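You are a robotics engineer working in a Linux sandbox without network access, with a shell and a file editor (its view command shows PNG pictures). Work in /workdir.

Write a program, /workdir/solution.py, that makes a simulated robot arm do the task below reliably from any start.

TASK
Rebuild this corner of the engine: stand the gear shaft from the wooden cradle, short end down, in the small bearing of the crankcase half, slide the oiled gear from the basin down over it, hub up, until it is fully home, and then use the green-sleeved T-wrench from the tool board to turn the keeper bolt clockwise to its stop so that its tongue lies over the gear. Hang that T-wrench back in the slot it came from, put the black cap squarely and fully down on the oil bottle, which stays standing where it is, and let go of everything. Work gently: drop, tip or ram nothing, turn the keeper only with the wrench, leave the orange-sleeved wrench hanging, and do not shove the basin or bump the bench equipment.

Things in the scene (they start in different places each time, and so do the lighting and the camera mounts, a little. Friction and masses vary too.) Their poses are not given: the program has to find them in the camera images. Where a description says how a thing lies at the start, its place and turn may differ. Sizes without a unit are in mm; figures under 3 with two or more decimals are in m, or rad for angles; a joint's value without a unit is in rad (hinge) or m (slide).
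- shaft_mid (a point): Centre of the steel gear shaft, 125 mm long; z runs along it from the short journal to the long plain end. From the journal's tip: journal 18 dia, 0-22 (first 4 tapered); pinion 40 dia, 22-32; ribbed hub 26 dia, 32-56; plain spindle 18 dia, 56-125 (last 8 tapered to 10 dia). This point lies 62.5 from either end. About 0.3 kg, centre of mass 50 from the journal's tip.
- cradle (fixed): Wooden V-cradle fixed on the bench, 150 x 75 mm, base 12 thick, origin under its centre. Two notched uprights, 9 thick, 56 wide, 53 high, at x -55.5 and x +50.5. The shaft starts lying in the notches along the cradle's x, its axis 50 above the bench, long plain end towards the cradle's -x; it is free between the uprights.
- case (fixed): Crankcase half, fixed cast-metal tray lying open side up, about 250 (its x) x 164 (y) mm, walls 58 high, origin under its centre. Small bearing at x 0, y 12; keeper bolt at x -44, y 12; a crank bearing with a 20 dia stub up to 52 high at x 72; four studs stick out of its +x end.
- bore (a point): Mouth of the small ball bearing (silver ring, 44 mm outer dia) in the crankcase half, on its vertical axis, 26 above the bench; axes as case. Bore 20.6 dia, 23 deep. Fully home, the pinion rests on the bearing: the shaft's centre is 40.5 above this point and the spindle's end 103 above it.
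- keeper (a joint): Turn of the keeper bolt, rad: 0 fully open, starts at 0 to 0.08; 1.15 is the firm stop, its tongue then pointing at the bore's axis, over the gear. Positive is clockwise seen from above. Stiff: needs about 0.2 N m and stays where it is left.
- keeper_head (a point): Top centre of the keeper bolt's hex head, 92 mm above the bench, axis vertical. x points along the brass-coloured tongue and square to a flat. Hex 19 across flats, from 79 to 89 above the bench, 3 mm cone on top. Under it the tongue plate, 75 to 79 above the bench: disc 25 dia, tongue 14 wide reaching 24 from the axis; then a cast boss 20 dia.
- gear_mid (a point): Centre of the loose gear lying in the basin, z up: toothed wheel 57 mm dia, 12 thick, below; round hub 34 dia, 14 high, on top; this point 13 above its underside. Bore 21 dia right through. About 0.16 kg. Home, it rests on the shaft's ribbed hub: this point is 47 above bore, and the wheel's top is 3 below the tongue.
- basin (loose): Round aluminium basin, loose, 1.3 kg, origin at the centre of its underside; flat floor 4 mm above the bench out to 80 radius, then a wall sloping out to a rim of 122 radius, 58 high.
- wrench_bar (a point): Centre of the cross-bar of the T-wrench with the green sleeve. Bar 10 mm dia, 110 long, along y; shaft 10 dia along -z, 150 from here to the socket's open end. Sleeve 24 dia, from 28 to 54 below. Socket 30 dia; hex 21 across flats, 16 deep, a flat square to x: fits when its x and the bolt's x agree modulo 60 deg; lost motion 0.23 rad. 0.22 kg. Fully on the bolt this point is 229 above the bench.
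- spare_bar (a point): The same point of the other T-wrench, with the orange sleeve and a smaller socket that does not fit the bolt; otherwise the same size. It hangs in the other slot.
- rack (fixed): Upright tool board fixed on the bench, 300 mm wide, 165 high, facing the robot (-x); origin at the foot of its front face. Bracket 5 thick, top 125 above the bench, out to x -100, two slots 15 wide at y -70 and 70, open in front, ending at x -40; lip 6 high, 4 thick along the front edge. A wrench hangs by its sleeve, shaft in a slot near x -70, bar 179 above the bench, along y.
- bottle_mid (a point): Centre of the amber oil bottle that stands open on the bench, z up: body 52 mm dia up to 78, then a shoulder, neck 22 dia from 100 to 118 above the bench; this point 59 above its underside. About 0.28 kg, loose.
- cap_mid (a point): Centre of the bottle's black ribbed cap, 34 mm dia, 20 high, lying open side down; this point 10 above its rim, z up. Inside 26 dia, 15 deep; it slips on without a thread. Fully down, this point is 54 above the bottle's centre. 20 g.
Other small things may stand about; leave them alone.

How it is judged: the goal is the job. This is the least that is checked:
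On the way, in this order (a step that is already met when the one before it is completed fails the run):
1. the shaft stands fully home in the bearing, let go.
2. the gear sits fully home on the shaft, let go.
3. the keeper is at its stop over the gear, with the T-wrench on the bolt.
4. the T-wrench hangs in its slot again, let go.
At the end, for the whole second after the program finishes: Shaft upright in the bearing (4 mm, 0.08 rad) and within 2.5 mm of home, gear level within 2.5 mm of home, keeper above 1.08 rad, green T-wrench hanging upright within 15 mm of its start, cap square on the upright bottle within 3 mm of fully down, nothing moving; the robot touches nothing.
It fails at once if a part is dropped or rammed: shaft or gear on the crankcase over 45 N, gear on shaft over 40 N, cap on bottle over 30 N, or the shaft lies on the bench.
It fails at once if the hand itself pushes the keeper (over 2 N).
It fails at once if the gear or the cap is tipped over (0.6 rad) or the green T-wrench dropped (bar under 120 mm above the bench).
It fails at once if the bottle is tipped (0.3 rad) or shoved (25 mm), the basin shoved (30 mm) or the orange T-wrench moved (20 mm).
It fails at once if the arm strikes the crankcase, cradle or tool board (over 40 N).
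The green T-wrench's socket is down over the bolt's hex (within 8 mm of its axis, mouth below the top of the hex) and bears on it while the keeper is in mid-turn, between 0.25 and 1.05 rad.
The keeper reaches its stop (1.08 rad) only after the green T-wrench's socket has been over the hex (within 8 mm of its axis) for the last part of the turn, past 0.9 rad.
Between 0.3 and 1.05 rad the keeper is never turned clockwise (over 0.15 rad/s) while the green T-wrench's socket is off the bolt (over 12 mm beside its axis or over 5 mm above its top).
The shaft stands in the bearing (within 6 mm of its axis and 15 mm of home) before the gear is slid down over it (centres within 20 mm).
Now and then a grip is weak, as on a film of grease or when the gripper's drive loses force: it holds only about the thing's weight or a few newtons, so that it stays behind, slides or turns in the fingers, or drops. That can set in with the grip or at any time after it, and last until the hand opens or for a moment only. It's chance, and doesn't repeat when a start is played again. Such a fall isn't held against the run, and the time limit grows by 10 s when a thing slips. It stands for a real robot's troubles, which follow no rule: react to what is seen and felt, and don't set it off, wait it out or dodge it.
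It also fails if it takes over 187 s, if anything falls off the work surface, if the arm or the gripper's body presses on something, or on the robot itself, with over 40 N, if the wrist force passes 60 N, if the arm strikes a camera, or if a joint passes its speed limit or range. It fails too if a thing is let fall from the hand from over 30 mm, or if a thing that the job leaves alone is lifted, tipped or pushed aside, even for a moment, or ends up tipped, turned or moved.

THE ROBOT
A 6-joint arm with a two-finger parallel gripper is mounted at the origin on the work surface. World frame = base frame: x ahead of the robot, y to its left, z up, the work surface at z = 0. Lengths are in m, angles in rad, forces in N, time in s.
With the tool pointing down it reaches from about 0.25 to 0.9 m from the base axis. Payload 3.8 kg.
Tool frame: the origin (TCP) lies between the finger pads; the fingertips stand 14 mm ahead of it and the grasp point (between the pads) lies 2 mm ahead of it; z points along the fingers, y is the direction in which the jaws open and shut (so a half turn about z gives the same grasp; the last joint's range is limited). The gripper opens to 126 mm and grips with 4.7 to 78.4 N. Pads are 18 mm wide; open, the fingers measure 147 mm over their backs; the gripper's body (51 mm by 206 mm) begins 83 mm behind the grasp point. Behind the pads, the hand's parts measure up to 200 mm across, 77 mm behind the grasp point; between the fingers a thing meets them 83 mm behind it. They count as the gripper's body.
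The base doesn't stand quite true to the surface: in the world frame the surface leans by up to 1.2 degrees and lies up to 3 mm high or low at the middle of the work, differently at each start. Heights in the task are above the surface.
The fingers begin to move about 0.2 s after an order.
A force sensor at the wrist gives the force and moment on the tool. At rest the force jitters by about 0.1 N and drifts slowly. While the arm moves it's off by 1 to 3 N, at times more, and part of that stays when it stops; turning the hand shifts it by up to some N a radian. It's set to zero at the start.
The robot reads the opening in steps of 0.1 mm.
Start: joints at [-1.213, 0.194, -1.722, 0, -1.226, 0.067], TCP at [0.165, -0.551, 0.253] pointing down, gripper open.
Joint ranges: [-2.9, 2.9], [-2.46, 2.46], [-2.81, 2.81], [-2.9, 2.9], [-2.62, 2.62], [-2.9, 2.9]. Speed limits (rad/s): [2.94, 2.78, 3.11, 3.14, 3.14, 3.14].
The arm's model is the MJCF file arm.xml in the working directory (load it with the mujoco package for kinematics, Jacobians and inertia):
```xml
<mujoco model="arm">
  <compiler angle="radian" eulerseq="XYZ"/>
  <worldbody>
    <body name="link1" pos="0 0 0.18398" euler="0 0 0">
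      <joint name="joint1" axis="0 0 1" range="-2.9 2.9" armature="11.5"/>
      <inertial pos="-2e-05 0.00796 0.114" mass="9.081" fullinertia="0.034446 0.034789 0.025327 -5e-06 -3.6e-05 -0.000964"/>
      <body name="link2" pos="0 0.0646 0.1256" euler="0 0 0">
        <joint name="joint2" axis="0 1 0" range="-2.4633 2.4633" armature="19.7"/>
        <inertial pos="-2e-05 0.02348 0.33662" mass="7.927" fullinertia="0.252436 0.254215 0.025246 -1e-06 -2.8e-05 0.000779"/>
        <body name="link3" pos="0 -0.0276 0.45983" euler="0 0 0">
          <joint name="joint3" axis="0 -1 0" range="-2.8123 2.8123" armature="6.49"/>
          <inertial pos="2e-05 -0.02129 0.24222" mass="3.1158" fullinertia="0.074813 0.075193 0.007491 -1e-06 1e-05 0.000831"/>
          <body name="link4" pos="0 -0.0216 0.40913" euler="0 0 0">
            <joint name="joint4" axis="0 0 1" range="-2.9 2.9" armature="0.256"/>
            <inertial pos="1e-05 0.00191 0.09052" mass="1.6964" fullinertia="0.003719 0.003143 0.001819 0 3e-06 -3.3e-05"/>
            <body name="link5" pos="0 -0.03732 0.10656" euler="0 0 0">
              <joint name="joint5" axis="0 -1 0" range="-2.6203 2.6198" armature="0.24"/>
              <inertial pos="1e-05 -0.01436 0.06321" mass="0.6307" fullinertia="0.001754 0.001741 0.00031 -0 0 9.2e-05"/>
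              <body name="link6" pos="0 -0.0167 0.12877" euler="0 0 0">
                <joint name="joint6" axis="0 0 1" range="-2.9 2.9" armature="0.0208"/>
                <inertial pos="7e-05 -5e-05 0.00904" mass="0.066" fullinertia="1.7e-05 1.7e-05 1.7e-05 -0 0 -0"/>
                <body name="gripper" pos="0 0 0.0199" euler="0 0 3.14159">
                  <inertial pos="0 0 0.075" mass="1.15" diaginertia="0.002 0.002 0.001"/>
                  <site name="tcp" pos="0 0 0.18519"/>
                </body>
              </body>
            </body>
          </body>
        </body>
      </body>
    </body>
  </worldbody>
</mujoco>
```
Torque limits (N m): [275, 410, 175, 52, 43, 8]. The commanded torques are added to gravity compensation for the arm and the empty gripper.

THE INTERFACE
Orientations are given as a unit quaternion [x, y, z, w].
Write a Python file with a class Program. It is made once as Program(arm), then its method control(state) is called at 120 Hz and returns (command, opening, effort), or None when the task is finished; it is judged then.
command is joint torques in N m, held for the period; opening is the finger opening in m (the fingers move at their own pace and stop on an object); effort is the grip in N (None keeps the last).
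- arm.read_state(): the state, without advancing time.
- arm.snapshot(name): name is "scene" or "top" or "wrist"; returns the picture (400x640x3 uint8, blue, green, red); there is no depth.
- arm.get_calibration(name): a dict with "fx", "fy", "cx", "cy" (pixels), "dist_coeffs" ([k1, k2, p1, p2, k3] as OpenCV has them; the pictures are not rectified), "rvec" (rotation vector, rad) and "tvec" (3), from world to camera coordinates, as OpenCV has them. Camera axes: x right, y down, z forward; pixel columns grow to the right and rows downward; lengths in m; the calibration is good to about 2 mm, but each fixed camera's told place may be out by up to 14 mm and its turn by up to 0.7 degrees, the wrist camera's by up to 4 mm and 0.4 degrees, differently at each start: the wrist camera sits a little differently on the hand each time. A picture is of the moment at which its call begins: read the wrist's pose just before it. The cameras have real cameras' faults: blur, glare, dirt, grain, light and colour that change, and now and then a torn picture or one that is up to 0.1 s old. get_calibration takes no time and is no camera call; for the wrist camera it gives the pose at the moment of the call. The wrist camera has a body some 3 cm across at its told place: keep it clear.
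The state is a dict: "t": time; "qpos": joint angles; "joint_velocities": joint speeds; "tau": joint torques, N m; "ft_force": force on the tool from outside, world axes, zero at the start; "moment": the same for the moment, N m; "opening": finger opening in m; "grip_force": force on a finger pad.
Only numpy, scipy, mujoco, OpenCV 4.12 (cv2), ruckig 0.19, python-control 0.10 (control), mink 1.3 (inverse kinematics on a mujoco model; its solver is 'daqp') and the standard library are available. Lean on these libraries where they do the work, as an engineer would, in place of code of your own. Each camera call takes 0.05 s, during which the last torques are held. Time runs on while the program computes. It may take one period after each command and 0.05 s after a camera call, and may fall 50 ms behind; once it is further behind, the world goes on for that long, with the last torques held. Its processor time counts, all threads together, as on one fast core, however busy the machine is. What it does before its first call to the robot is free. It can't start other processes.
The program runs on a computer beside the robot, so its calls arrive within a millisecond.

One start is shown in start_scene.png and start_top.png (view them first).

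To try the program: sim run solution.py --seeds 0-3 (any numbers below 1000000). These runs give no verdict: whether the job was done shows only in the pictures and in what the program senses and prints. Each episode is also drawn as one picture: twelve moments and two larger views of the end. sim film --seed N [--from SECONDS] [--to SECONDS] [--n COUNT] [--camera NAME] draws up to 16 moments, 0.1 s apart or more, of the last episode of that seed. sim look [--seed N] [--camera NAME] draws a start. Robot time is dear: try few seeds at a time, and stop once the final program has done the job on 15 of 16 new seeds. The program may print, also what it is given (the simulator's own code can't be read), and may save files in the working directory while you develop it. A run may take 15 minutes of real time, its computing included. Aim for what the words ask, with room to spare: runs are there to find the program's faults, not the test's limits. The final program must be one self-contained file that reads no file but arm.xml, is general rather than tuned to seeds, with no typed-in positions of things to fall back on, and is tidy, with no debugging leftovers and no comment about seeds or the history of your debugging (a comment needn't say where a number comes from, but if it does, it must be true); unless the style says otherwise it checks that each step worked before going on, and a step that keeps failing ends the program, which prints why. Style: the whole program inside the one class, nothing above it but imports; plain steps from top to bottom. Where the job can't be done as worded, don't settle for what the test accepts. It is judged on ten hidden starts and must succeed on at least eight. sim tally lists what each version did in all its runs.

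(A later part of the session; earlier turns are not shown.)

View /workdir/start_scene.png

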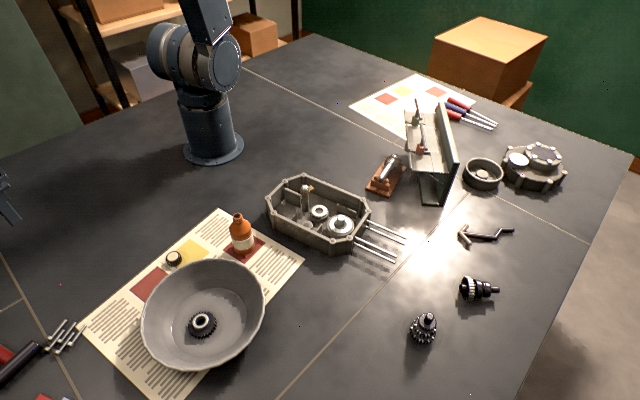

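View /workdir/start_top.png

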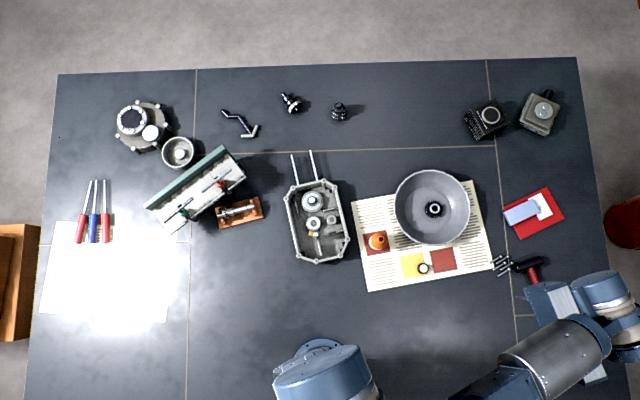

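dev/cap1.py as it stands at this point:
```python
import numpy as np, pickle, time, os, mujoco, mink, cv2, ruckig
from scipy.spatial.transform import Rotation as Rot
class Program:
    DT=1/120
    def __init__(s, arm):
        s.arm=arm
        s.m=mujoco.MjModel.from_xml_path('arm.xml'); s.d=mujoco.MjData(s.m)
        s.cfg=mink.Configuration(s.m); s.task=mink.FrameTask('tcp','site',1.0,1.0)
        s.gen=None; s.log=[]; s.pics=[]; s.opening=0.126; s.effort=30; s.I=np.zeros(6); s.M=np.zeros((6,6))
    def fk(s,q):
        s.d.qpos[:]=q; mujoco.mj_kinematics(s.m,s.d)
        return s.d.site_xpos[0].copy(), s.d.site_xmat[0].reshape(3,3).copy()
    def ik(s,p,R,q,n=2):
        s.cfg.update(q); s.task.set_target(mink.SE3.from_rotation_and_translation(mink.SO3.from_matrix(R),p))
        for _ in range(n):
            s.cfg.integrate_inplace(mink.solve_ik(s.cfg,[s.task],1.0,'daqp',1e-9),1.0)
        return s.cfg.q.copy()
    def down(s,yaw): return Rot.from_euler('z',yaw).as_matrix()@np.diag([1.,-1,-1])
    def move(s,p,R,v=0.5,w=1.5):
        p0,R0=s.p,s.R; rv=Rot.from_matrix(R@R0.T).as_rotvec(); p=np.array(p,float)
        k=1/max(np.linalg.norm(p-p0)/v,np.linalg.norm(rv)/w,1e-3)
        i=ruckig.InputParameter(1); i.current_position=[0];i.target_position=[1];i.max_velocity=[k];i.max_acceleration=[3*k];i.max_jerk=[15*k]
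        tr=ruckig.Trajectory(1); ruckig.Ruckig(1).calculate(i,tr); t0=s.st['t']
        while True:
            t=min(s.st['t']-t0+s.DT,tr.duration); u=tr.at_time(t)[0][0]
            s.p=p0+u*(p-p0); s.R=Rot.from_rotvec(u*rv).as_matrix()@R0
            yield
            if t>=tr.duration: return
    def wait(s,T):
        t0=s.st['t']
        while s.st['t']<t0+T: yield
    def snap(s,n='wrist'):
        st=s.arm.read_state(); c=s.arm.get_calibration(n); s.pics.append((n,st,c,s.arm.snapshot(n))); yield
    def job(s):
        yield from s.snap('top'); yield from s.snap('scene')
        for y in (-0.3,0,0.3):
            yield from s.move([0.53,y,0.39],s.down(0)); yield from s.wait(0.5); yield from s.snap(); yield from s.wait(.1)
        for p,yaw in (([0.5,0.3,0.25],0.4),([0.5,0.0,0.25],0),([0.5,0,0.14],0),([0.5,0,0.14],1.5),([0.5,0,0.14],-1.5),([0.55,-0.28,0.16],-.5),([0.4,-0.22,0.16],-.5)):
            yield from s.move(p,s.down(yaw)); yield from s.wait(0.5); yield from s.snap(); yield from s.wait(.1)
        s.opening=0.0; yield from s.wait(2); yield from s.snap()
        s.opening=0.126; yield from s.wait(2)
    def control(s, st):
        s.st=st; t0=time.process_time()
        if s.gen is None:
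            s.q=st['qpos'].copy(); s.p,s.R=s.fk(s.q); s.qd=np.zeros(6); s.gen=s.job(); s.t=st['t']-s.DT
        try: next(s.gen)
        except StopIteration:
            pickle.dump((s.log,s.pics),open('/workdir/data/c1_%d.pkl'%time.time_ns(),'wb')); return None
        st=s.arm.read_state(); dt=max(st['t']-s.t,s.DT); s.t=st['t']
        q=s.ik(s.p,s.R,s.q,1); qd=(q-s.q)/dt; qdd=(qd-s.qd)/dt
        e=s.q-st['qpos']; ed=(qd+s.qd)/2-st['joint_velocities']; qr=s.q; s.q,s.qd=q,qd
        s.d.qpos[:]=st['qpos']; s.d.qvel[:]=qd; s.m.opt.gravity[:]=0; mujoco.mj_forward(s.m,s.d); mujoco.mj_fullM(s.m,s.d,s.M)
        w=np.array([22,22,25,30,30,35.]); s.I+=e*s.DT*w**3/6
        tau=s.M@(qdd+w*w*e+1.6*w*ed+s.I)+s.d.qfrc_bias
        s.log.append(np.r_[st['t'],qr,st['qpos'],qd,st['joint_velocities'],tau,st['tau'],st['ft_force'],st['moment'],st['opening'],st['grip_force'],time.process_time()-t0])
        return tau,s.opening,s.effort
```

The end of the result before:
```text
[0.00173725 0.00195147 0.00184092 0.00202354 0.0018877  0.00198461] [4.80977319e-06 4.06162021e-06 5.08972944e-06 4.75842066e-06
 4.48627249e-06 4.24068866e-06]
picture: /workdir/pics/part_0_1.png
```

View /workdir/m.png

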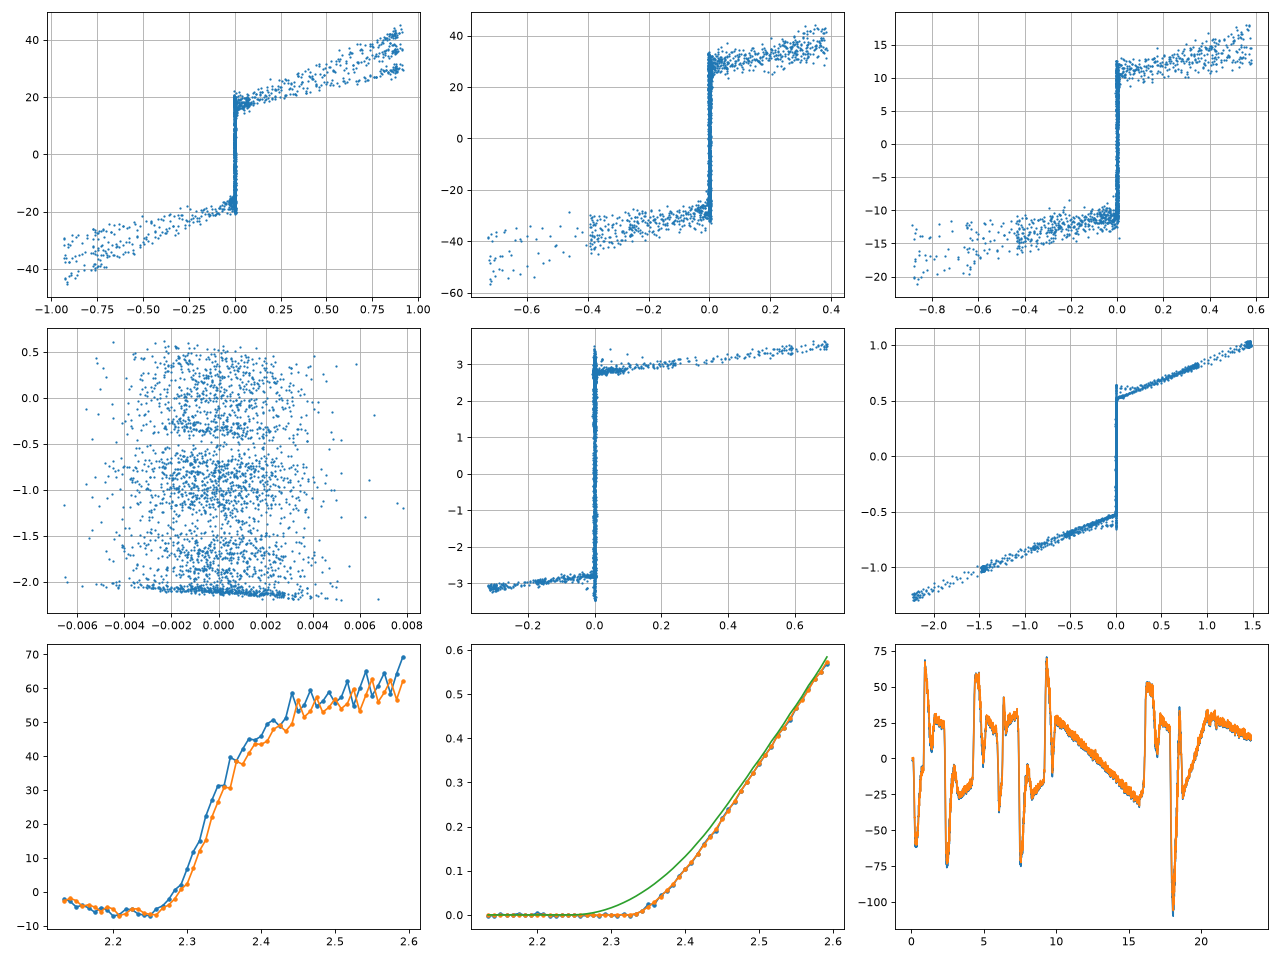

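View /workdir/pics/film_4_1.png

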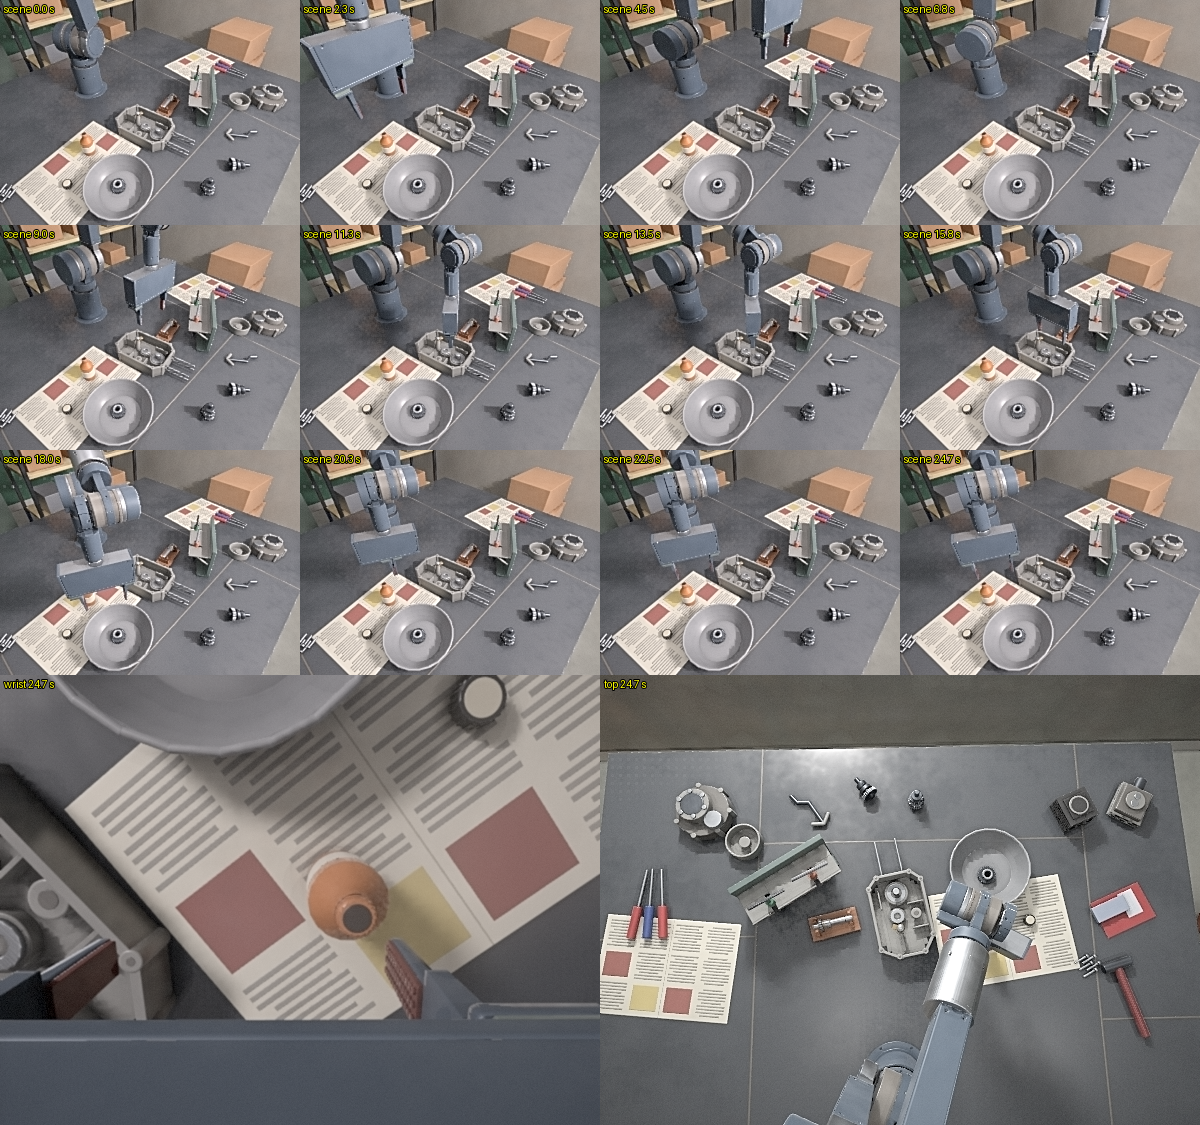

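```bash
cd /workdir; python - <<'E'
s=open('dev/cap1.py').read()
a=s.index("        for y in (-0.3,0,0.3)"); b=s.index("    def control")
s=s[:a]+'''        for x,y in ((0.45,-0.32),(0.60,-0.25),(0.55,0.0),(0.60,0.28),(0.45,0.3)):
            yield from s.move([x,y,0.42],s.down(0),0.6); yield from s.wait(0.2); yield from s.snap()
        yield from s.move([0.455,0.295,0.415],s.down(0),0.01); yield from s.wait(.3)
'''+s[b:]
s=s.replace("w=np.array([22,22,25,30,30,35.]); s.I+=e*s.DT*w**3/6","w=np.array([40,40,42,50,50,55.]); s.I=np.clip(s.I+np.where(abs(e)>5e-5,e,0)*s.DT*w*w*6,-w*w*5e-4,w*w*5e-4)")
s=s.replace("+s.d.qfrc_bias\n","+s.d.qfrc_bias+0.9*np.array([17,27,10.5,2.7,2.75,.52])*np.clip((qd+12*e)/0.004,-1,1)+np.array([20,22,7,1,1,.33])*qd\n").replace('c1_','c2_')
s=s.replace("s.q,s.qd=q,qd\n","s.q,s.qd=q,qd\n").replace("        tau=s.M@","        tau=s.M@")
open('dev/cap2.py','w').write(s)
E
time sim run dev/cap2.py --seeds 2-3
cat > dev/an3.py <<'E'
import pickle,glob,numpy as np,matplotlib.pyplot as plt
log,pics=pickle.load(open(sorted(glob.glob('data/c2*'))[-1],'rb'));L=np.array(log)
fig,ax=plt.subplots(4,1,figsize=(16,12));t=L[:,0]
ax[0].plot(t,(L[:,1:7]-L[:,7:13])*1e3);ax[0].set_ylim(-3,3);ax[0].legend(list('123456'));ax[1].plot(t,L[:,25:31]);ax[2].plot(t,L[:,37:40]);ax[3].plot(t,L[:,19:25])
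plt.tight_layout();plt.savefig('m.png',dpi=80)
E
python dev/an3.py
```

View /workdir/m.png

```text
seed 2: ran (9.47 s)
  peaks (forces smoothed over 0.04 s; joint_speed as a share of its limit): {'wrist_N': 2.24, 'joint_speed': 0.29}
seed 3: ran (9.47 s)
  peaks (forces smoothed over 0.04 s; joint_speed as a share of its limit): {'wrist_N': 2.23, 'joint_speed': 0.29}
seed 2 drawn, picture: /workdir/pics/film_6_2.png
seed 3 drawn, picture: /workdir/pics/film_6_3.png
2 run

real	0m22.219s
user	0m0.047s
sys	0m0.004s
```

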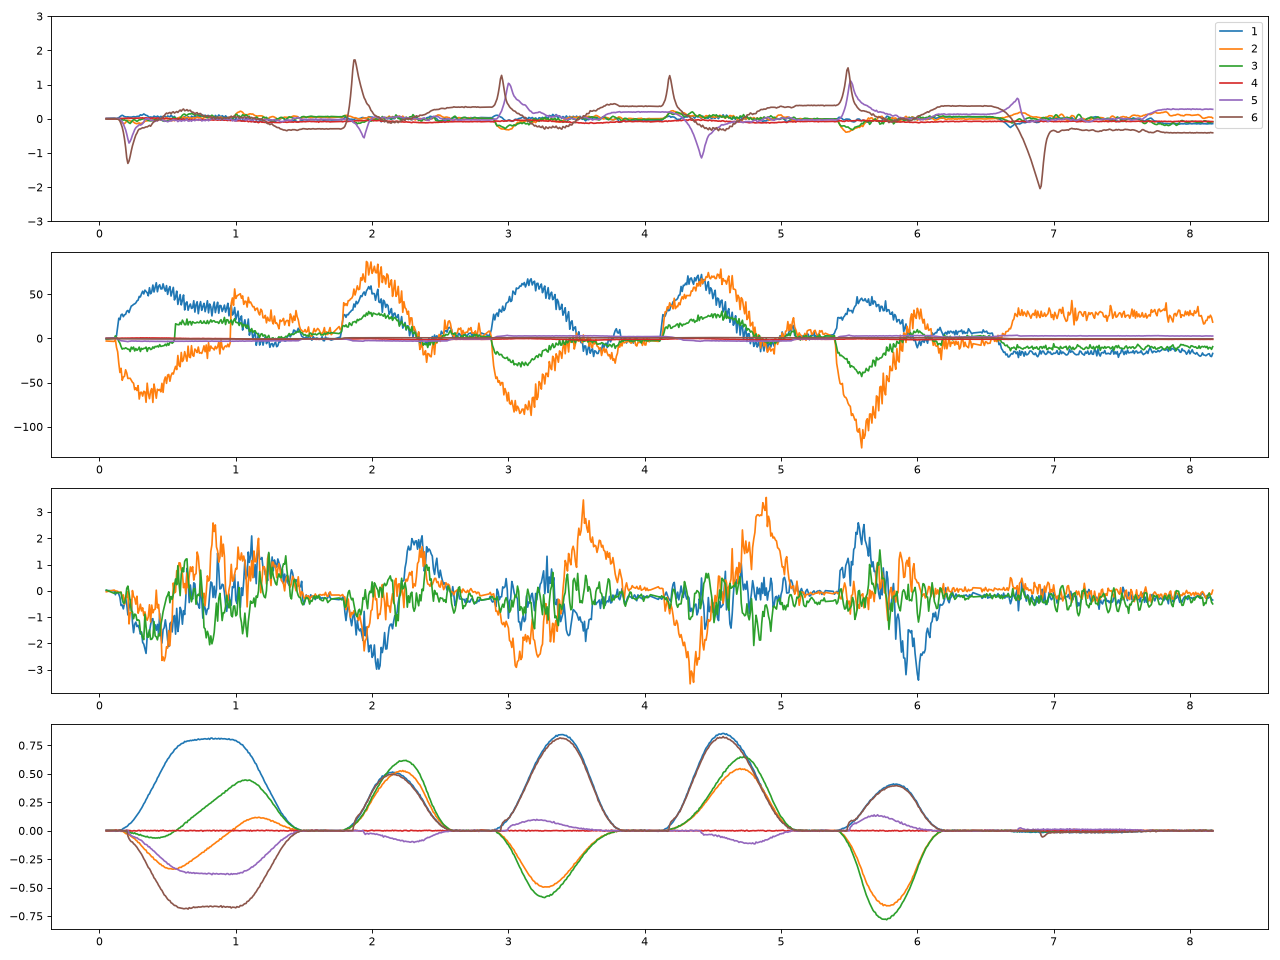

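```bash
cd /workdir; sim run dev/cap2.py --seeds 4-13 | grep -c ran; python - <<'E'
import pickle,glob,numpy as np,cv2
fs=sorted(glob.glob('data/c2*'));rows=[]
for f in fs:
    log,p=pickle.load(open(f,'rb'));rows.append(np.hstack([p[i][3][:312] for i in (2,4,6)]))
cv2.imwrite('m.png',np.vstack(rows[:6]));cv2.imwrite('w.png',np.vstack(rows[6:]))
E
```

View /workdir/m.png

View /workdir/w.png

```text
10
```

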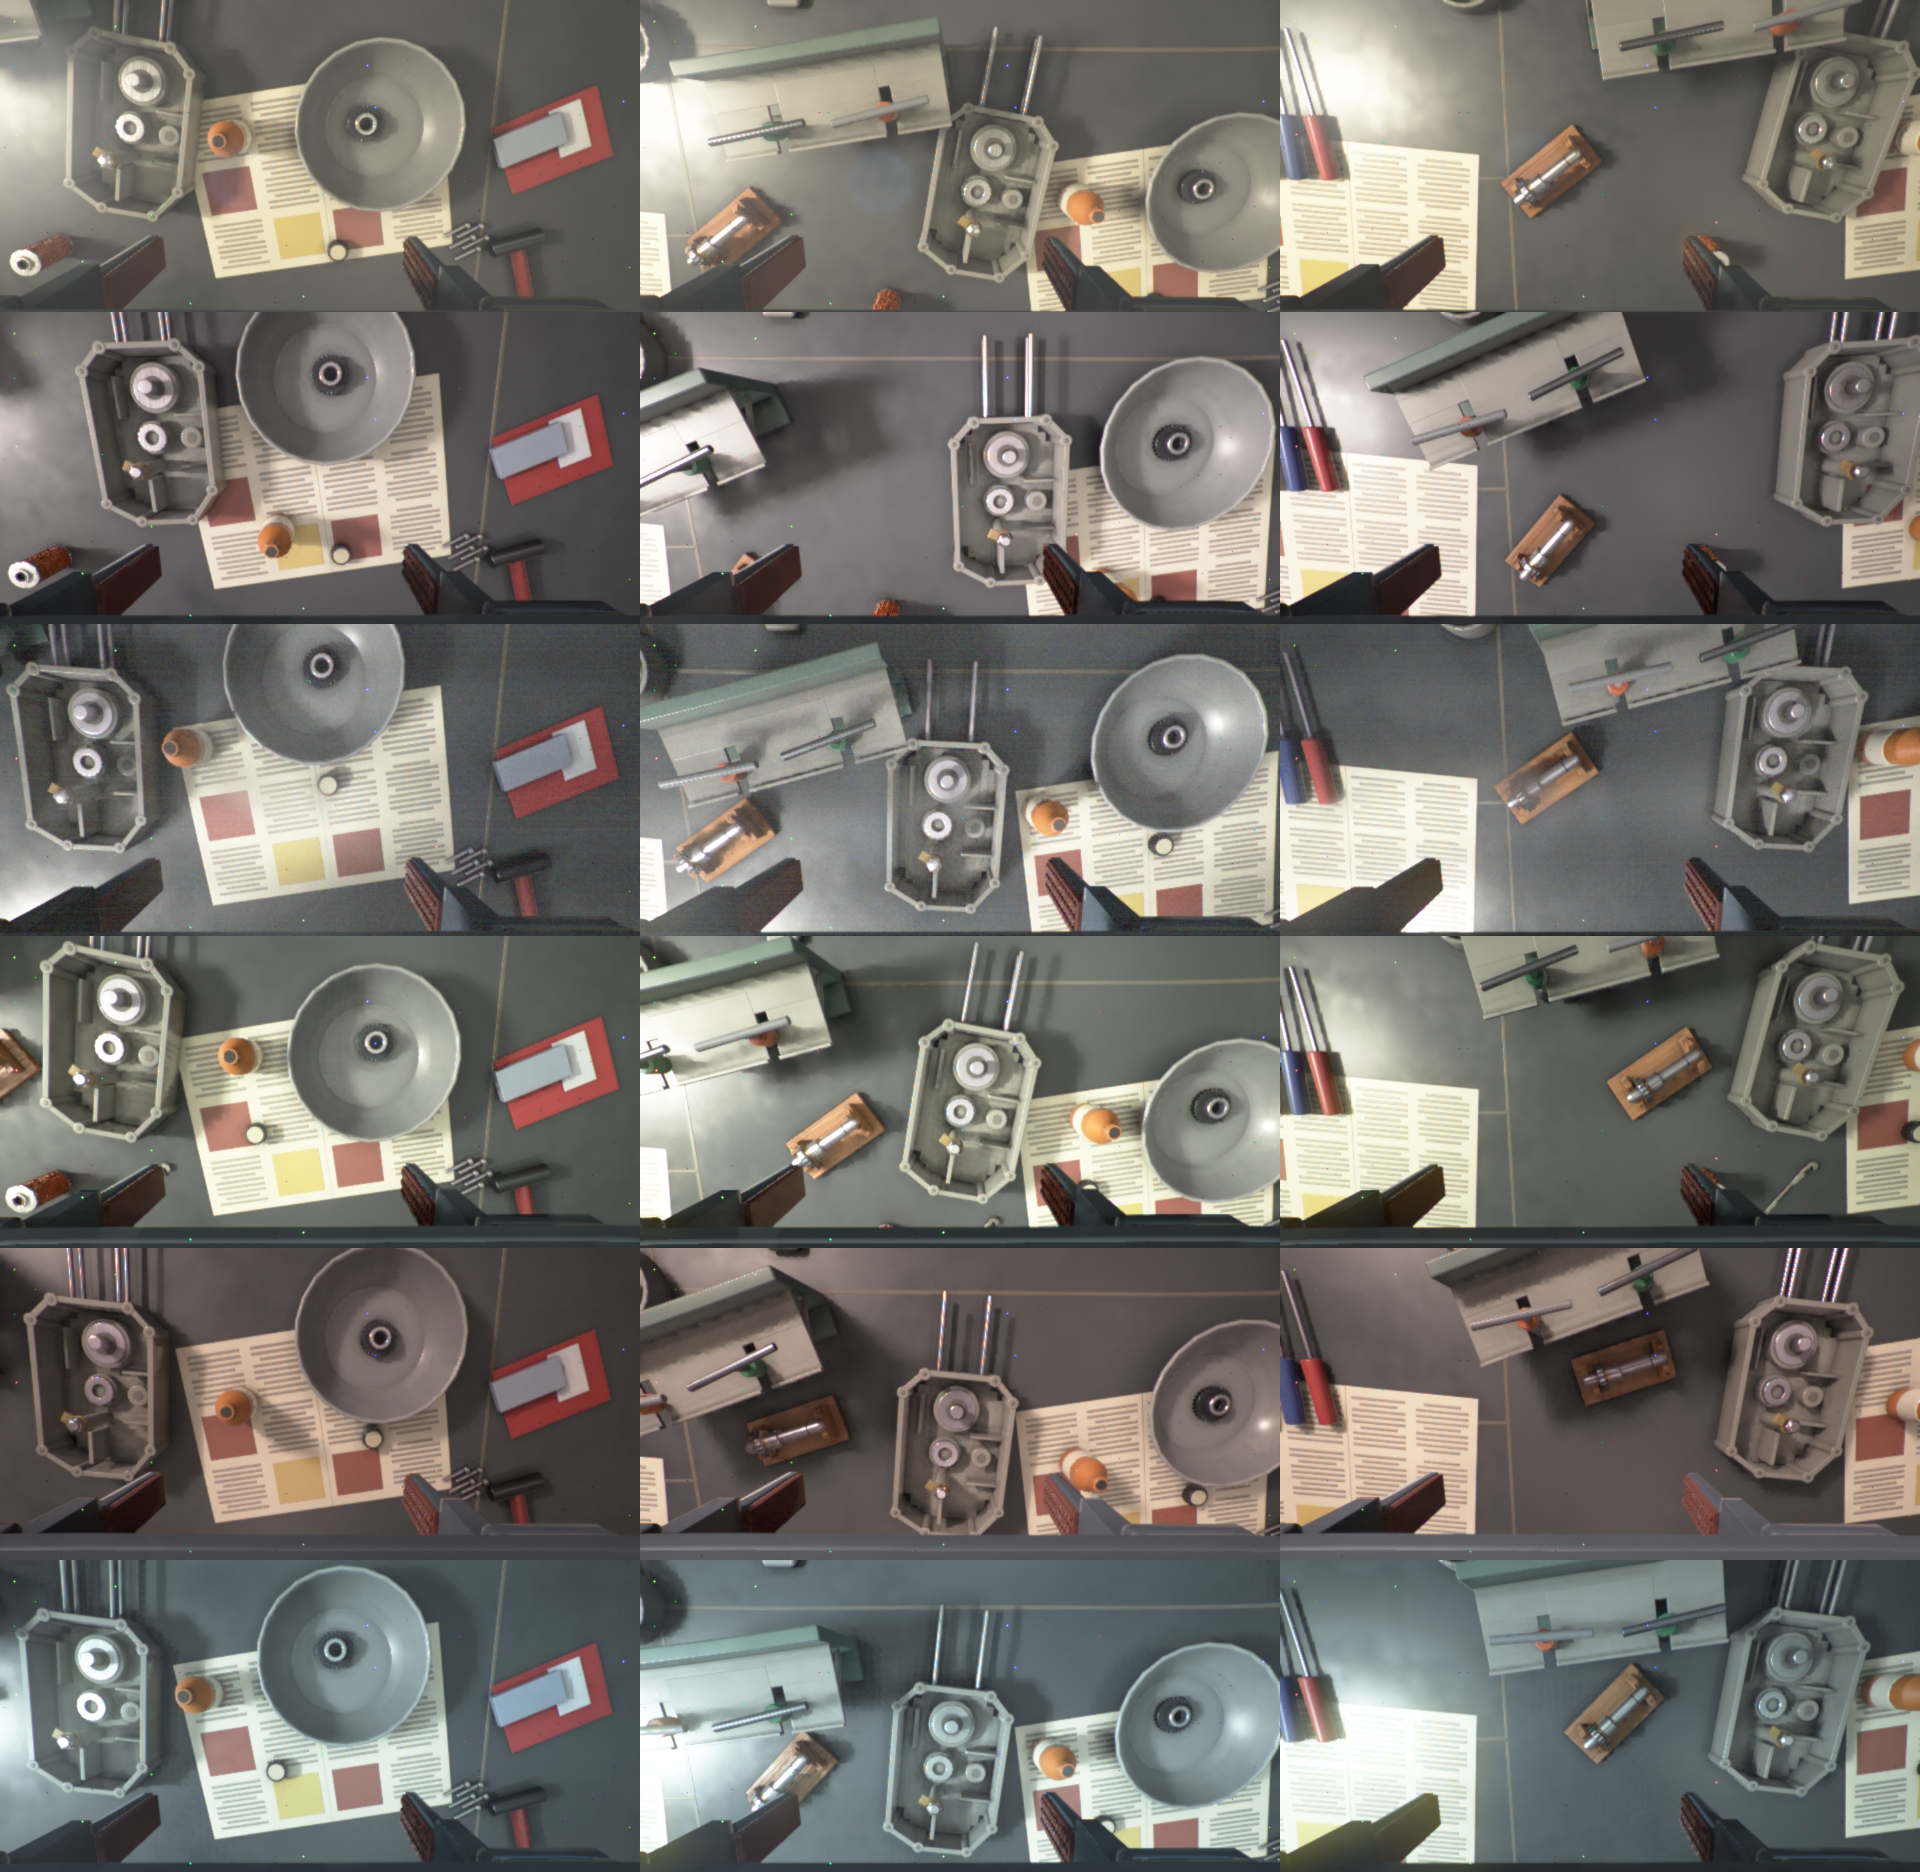

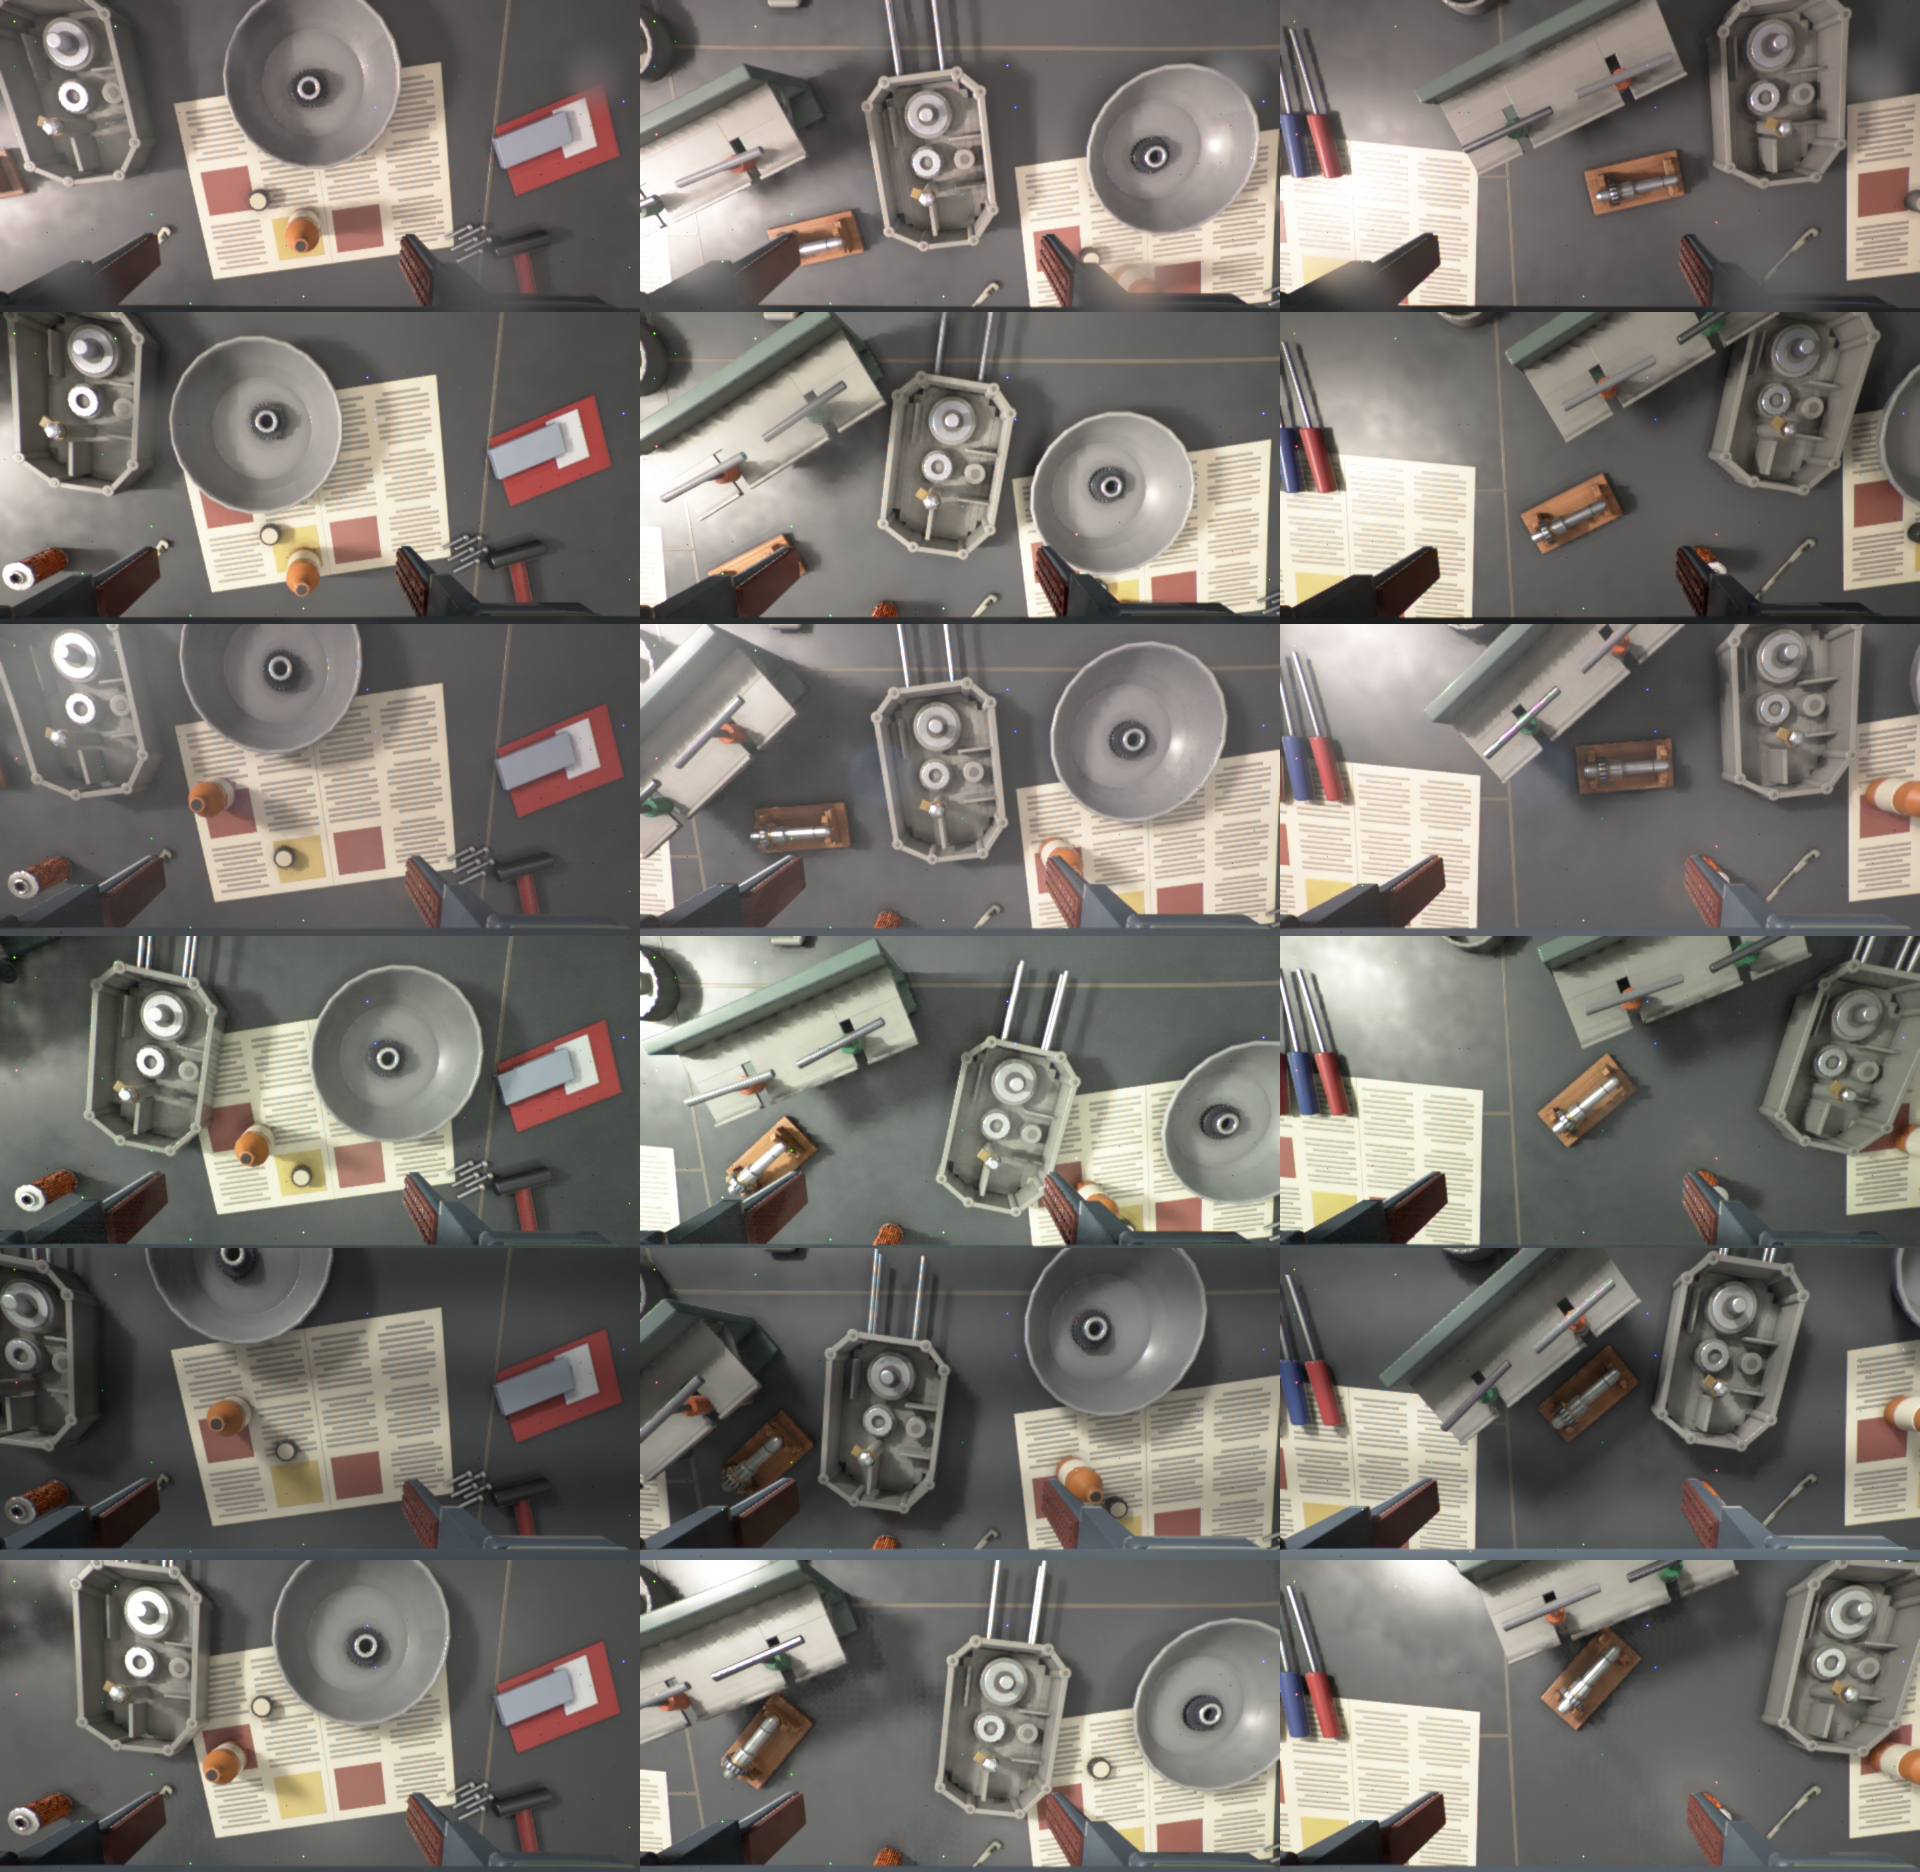

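```bash
cd /workdir; cat > dev/ortho.py <<'E'
import pickle,glob,numpy as np,cv2,matplotlib.pyplot as plt
log,pics=pickle.load(open(sorted(glob.glob('data/c1*'))[-1],'rb'))
def ortho(p,c0,yaw,z,h):
    n,st,c,I=p;u=np.linspace(-h,h,700);X,Y=np.meshgrid(u,u[::-1])
    P=np.stack([c0[0]+X*np.cos(yaw)-Y*np.sin(yaw),c0[1]+X*np.sin(yaw)+Y*np.cos(yaw),0*X+z],-1).reshape(-1,3)
    K=np.array([[c['fx'],0,c['cx']],[0,c['fy'],c['cy']],[0,0,1]])
    m=cv2.projectPoints(P,c['rvec'],c['tvec'],K,c['dist_coeffs'])[0].reshape(700,700,2).astype('f')
    return cv2.remap(I,m,None,cv2.INTER_CUBIC)[...,::-1]
fig,ax=plt.subplots(2,2,figsize=(18,18));ax=ax.ravel()
for a,(i,c0,yaw,z,h) in zip(ax,[(9,(.505,.0),.17,.058,.15),(8,(.505,0),.17,.058,.15),(5,(.6,.27),.56,.125,.17),(6,(.48,.2),1.8,.012,.1)]):
    a.imshow(ortho(pics[i],c0,yaw,z,h),extent=np.array([-h,h,-h,h])*1e3);a.grid(alpha=.25);a.locator_params(nbins=16)
plt.tight_layout();plt.savefig('m.png',dpi=90)
E
python dev/ortho.py
```

View /workdir/m.png

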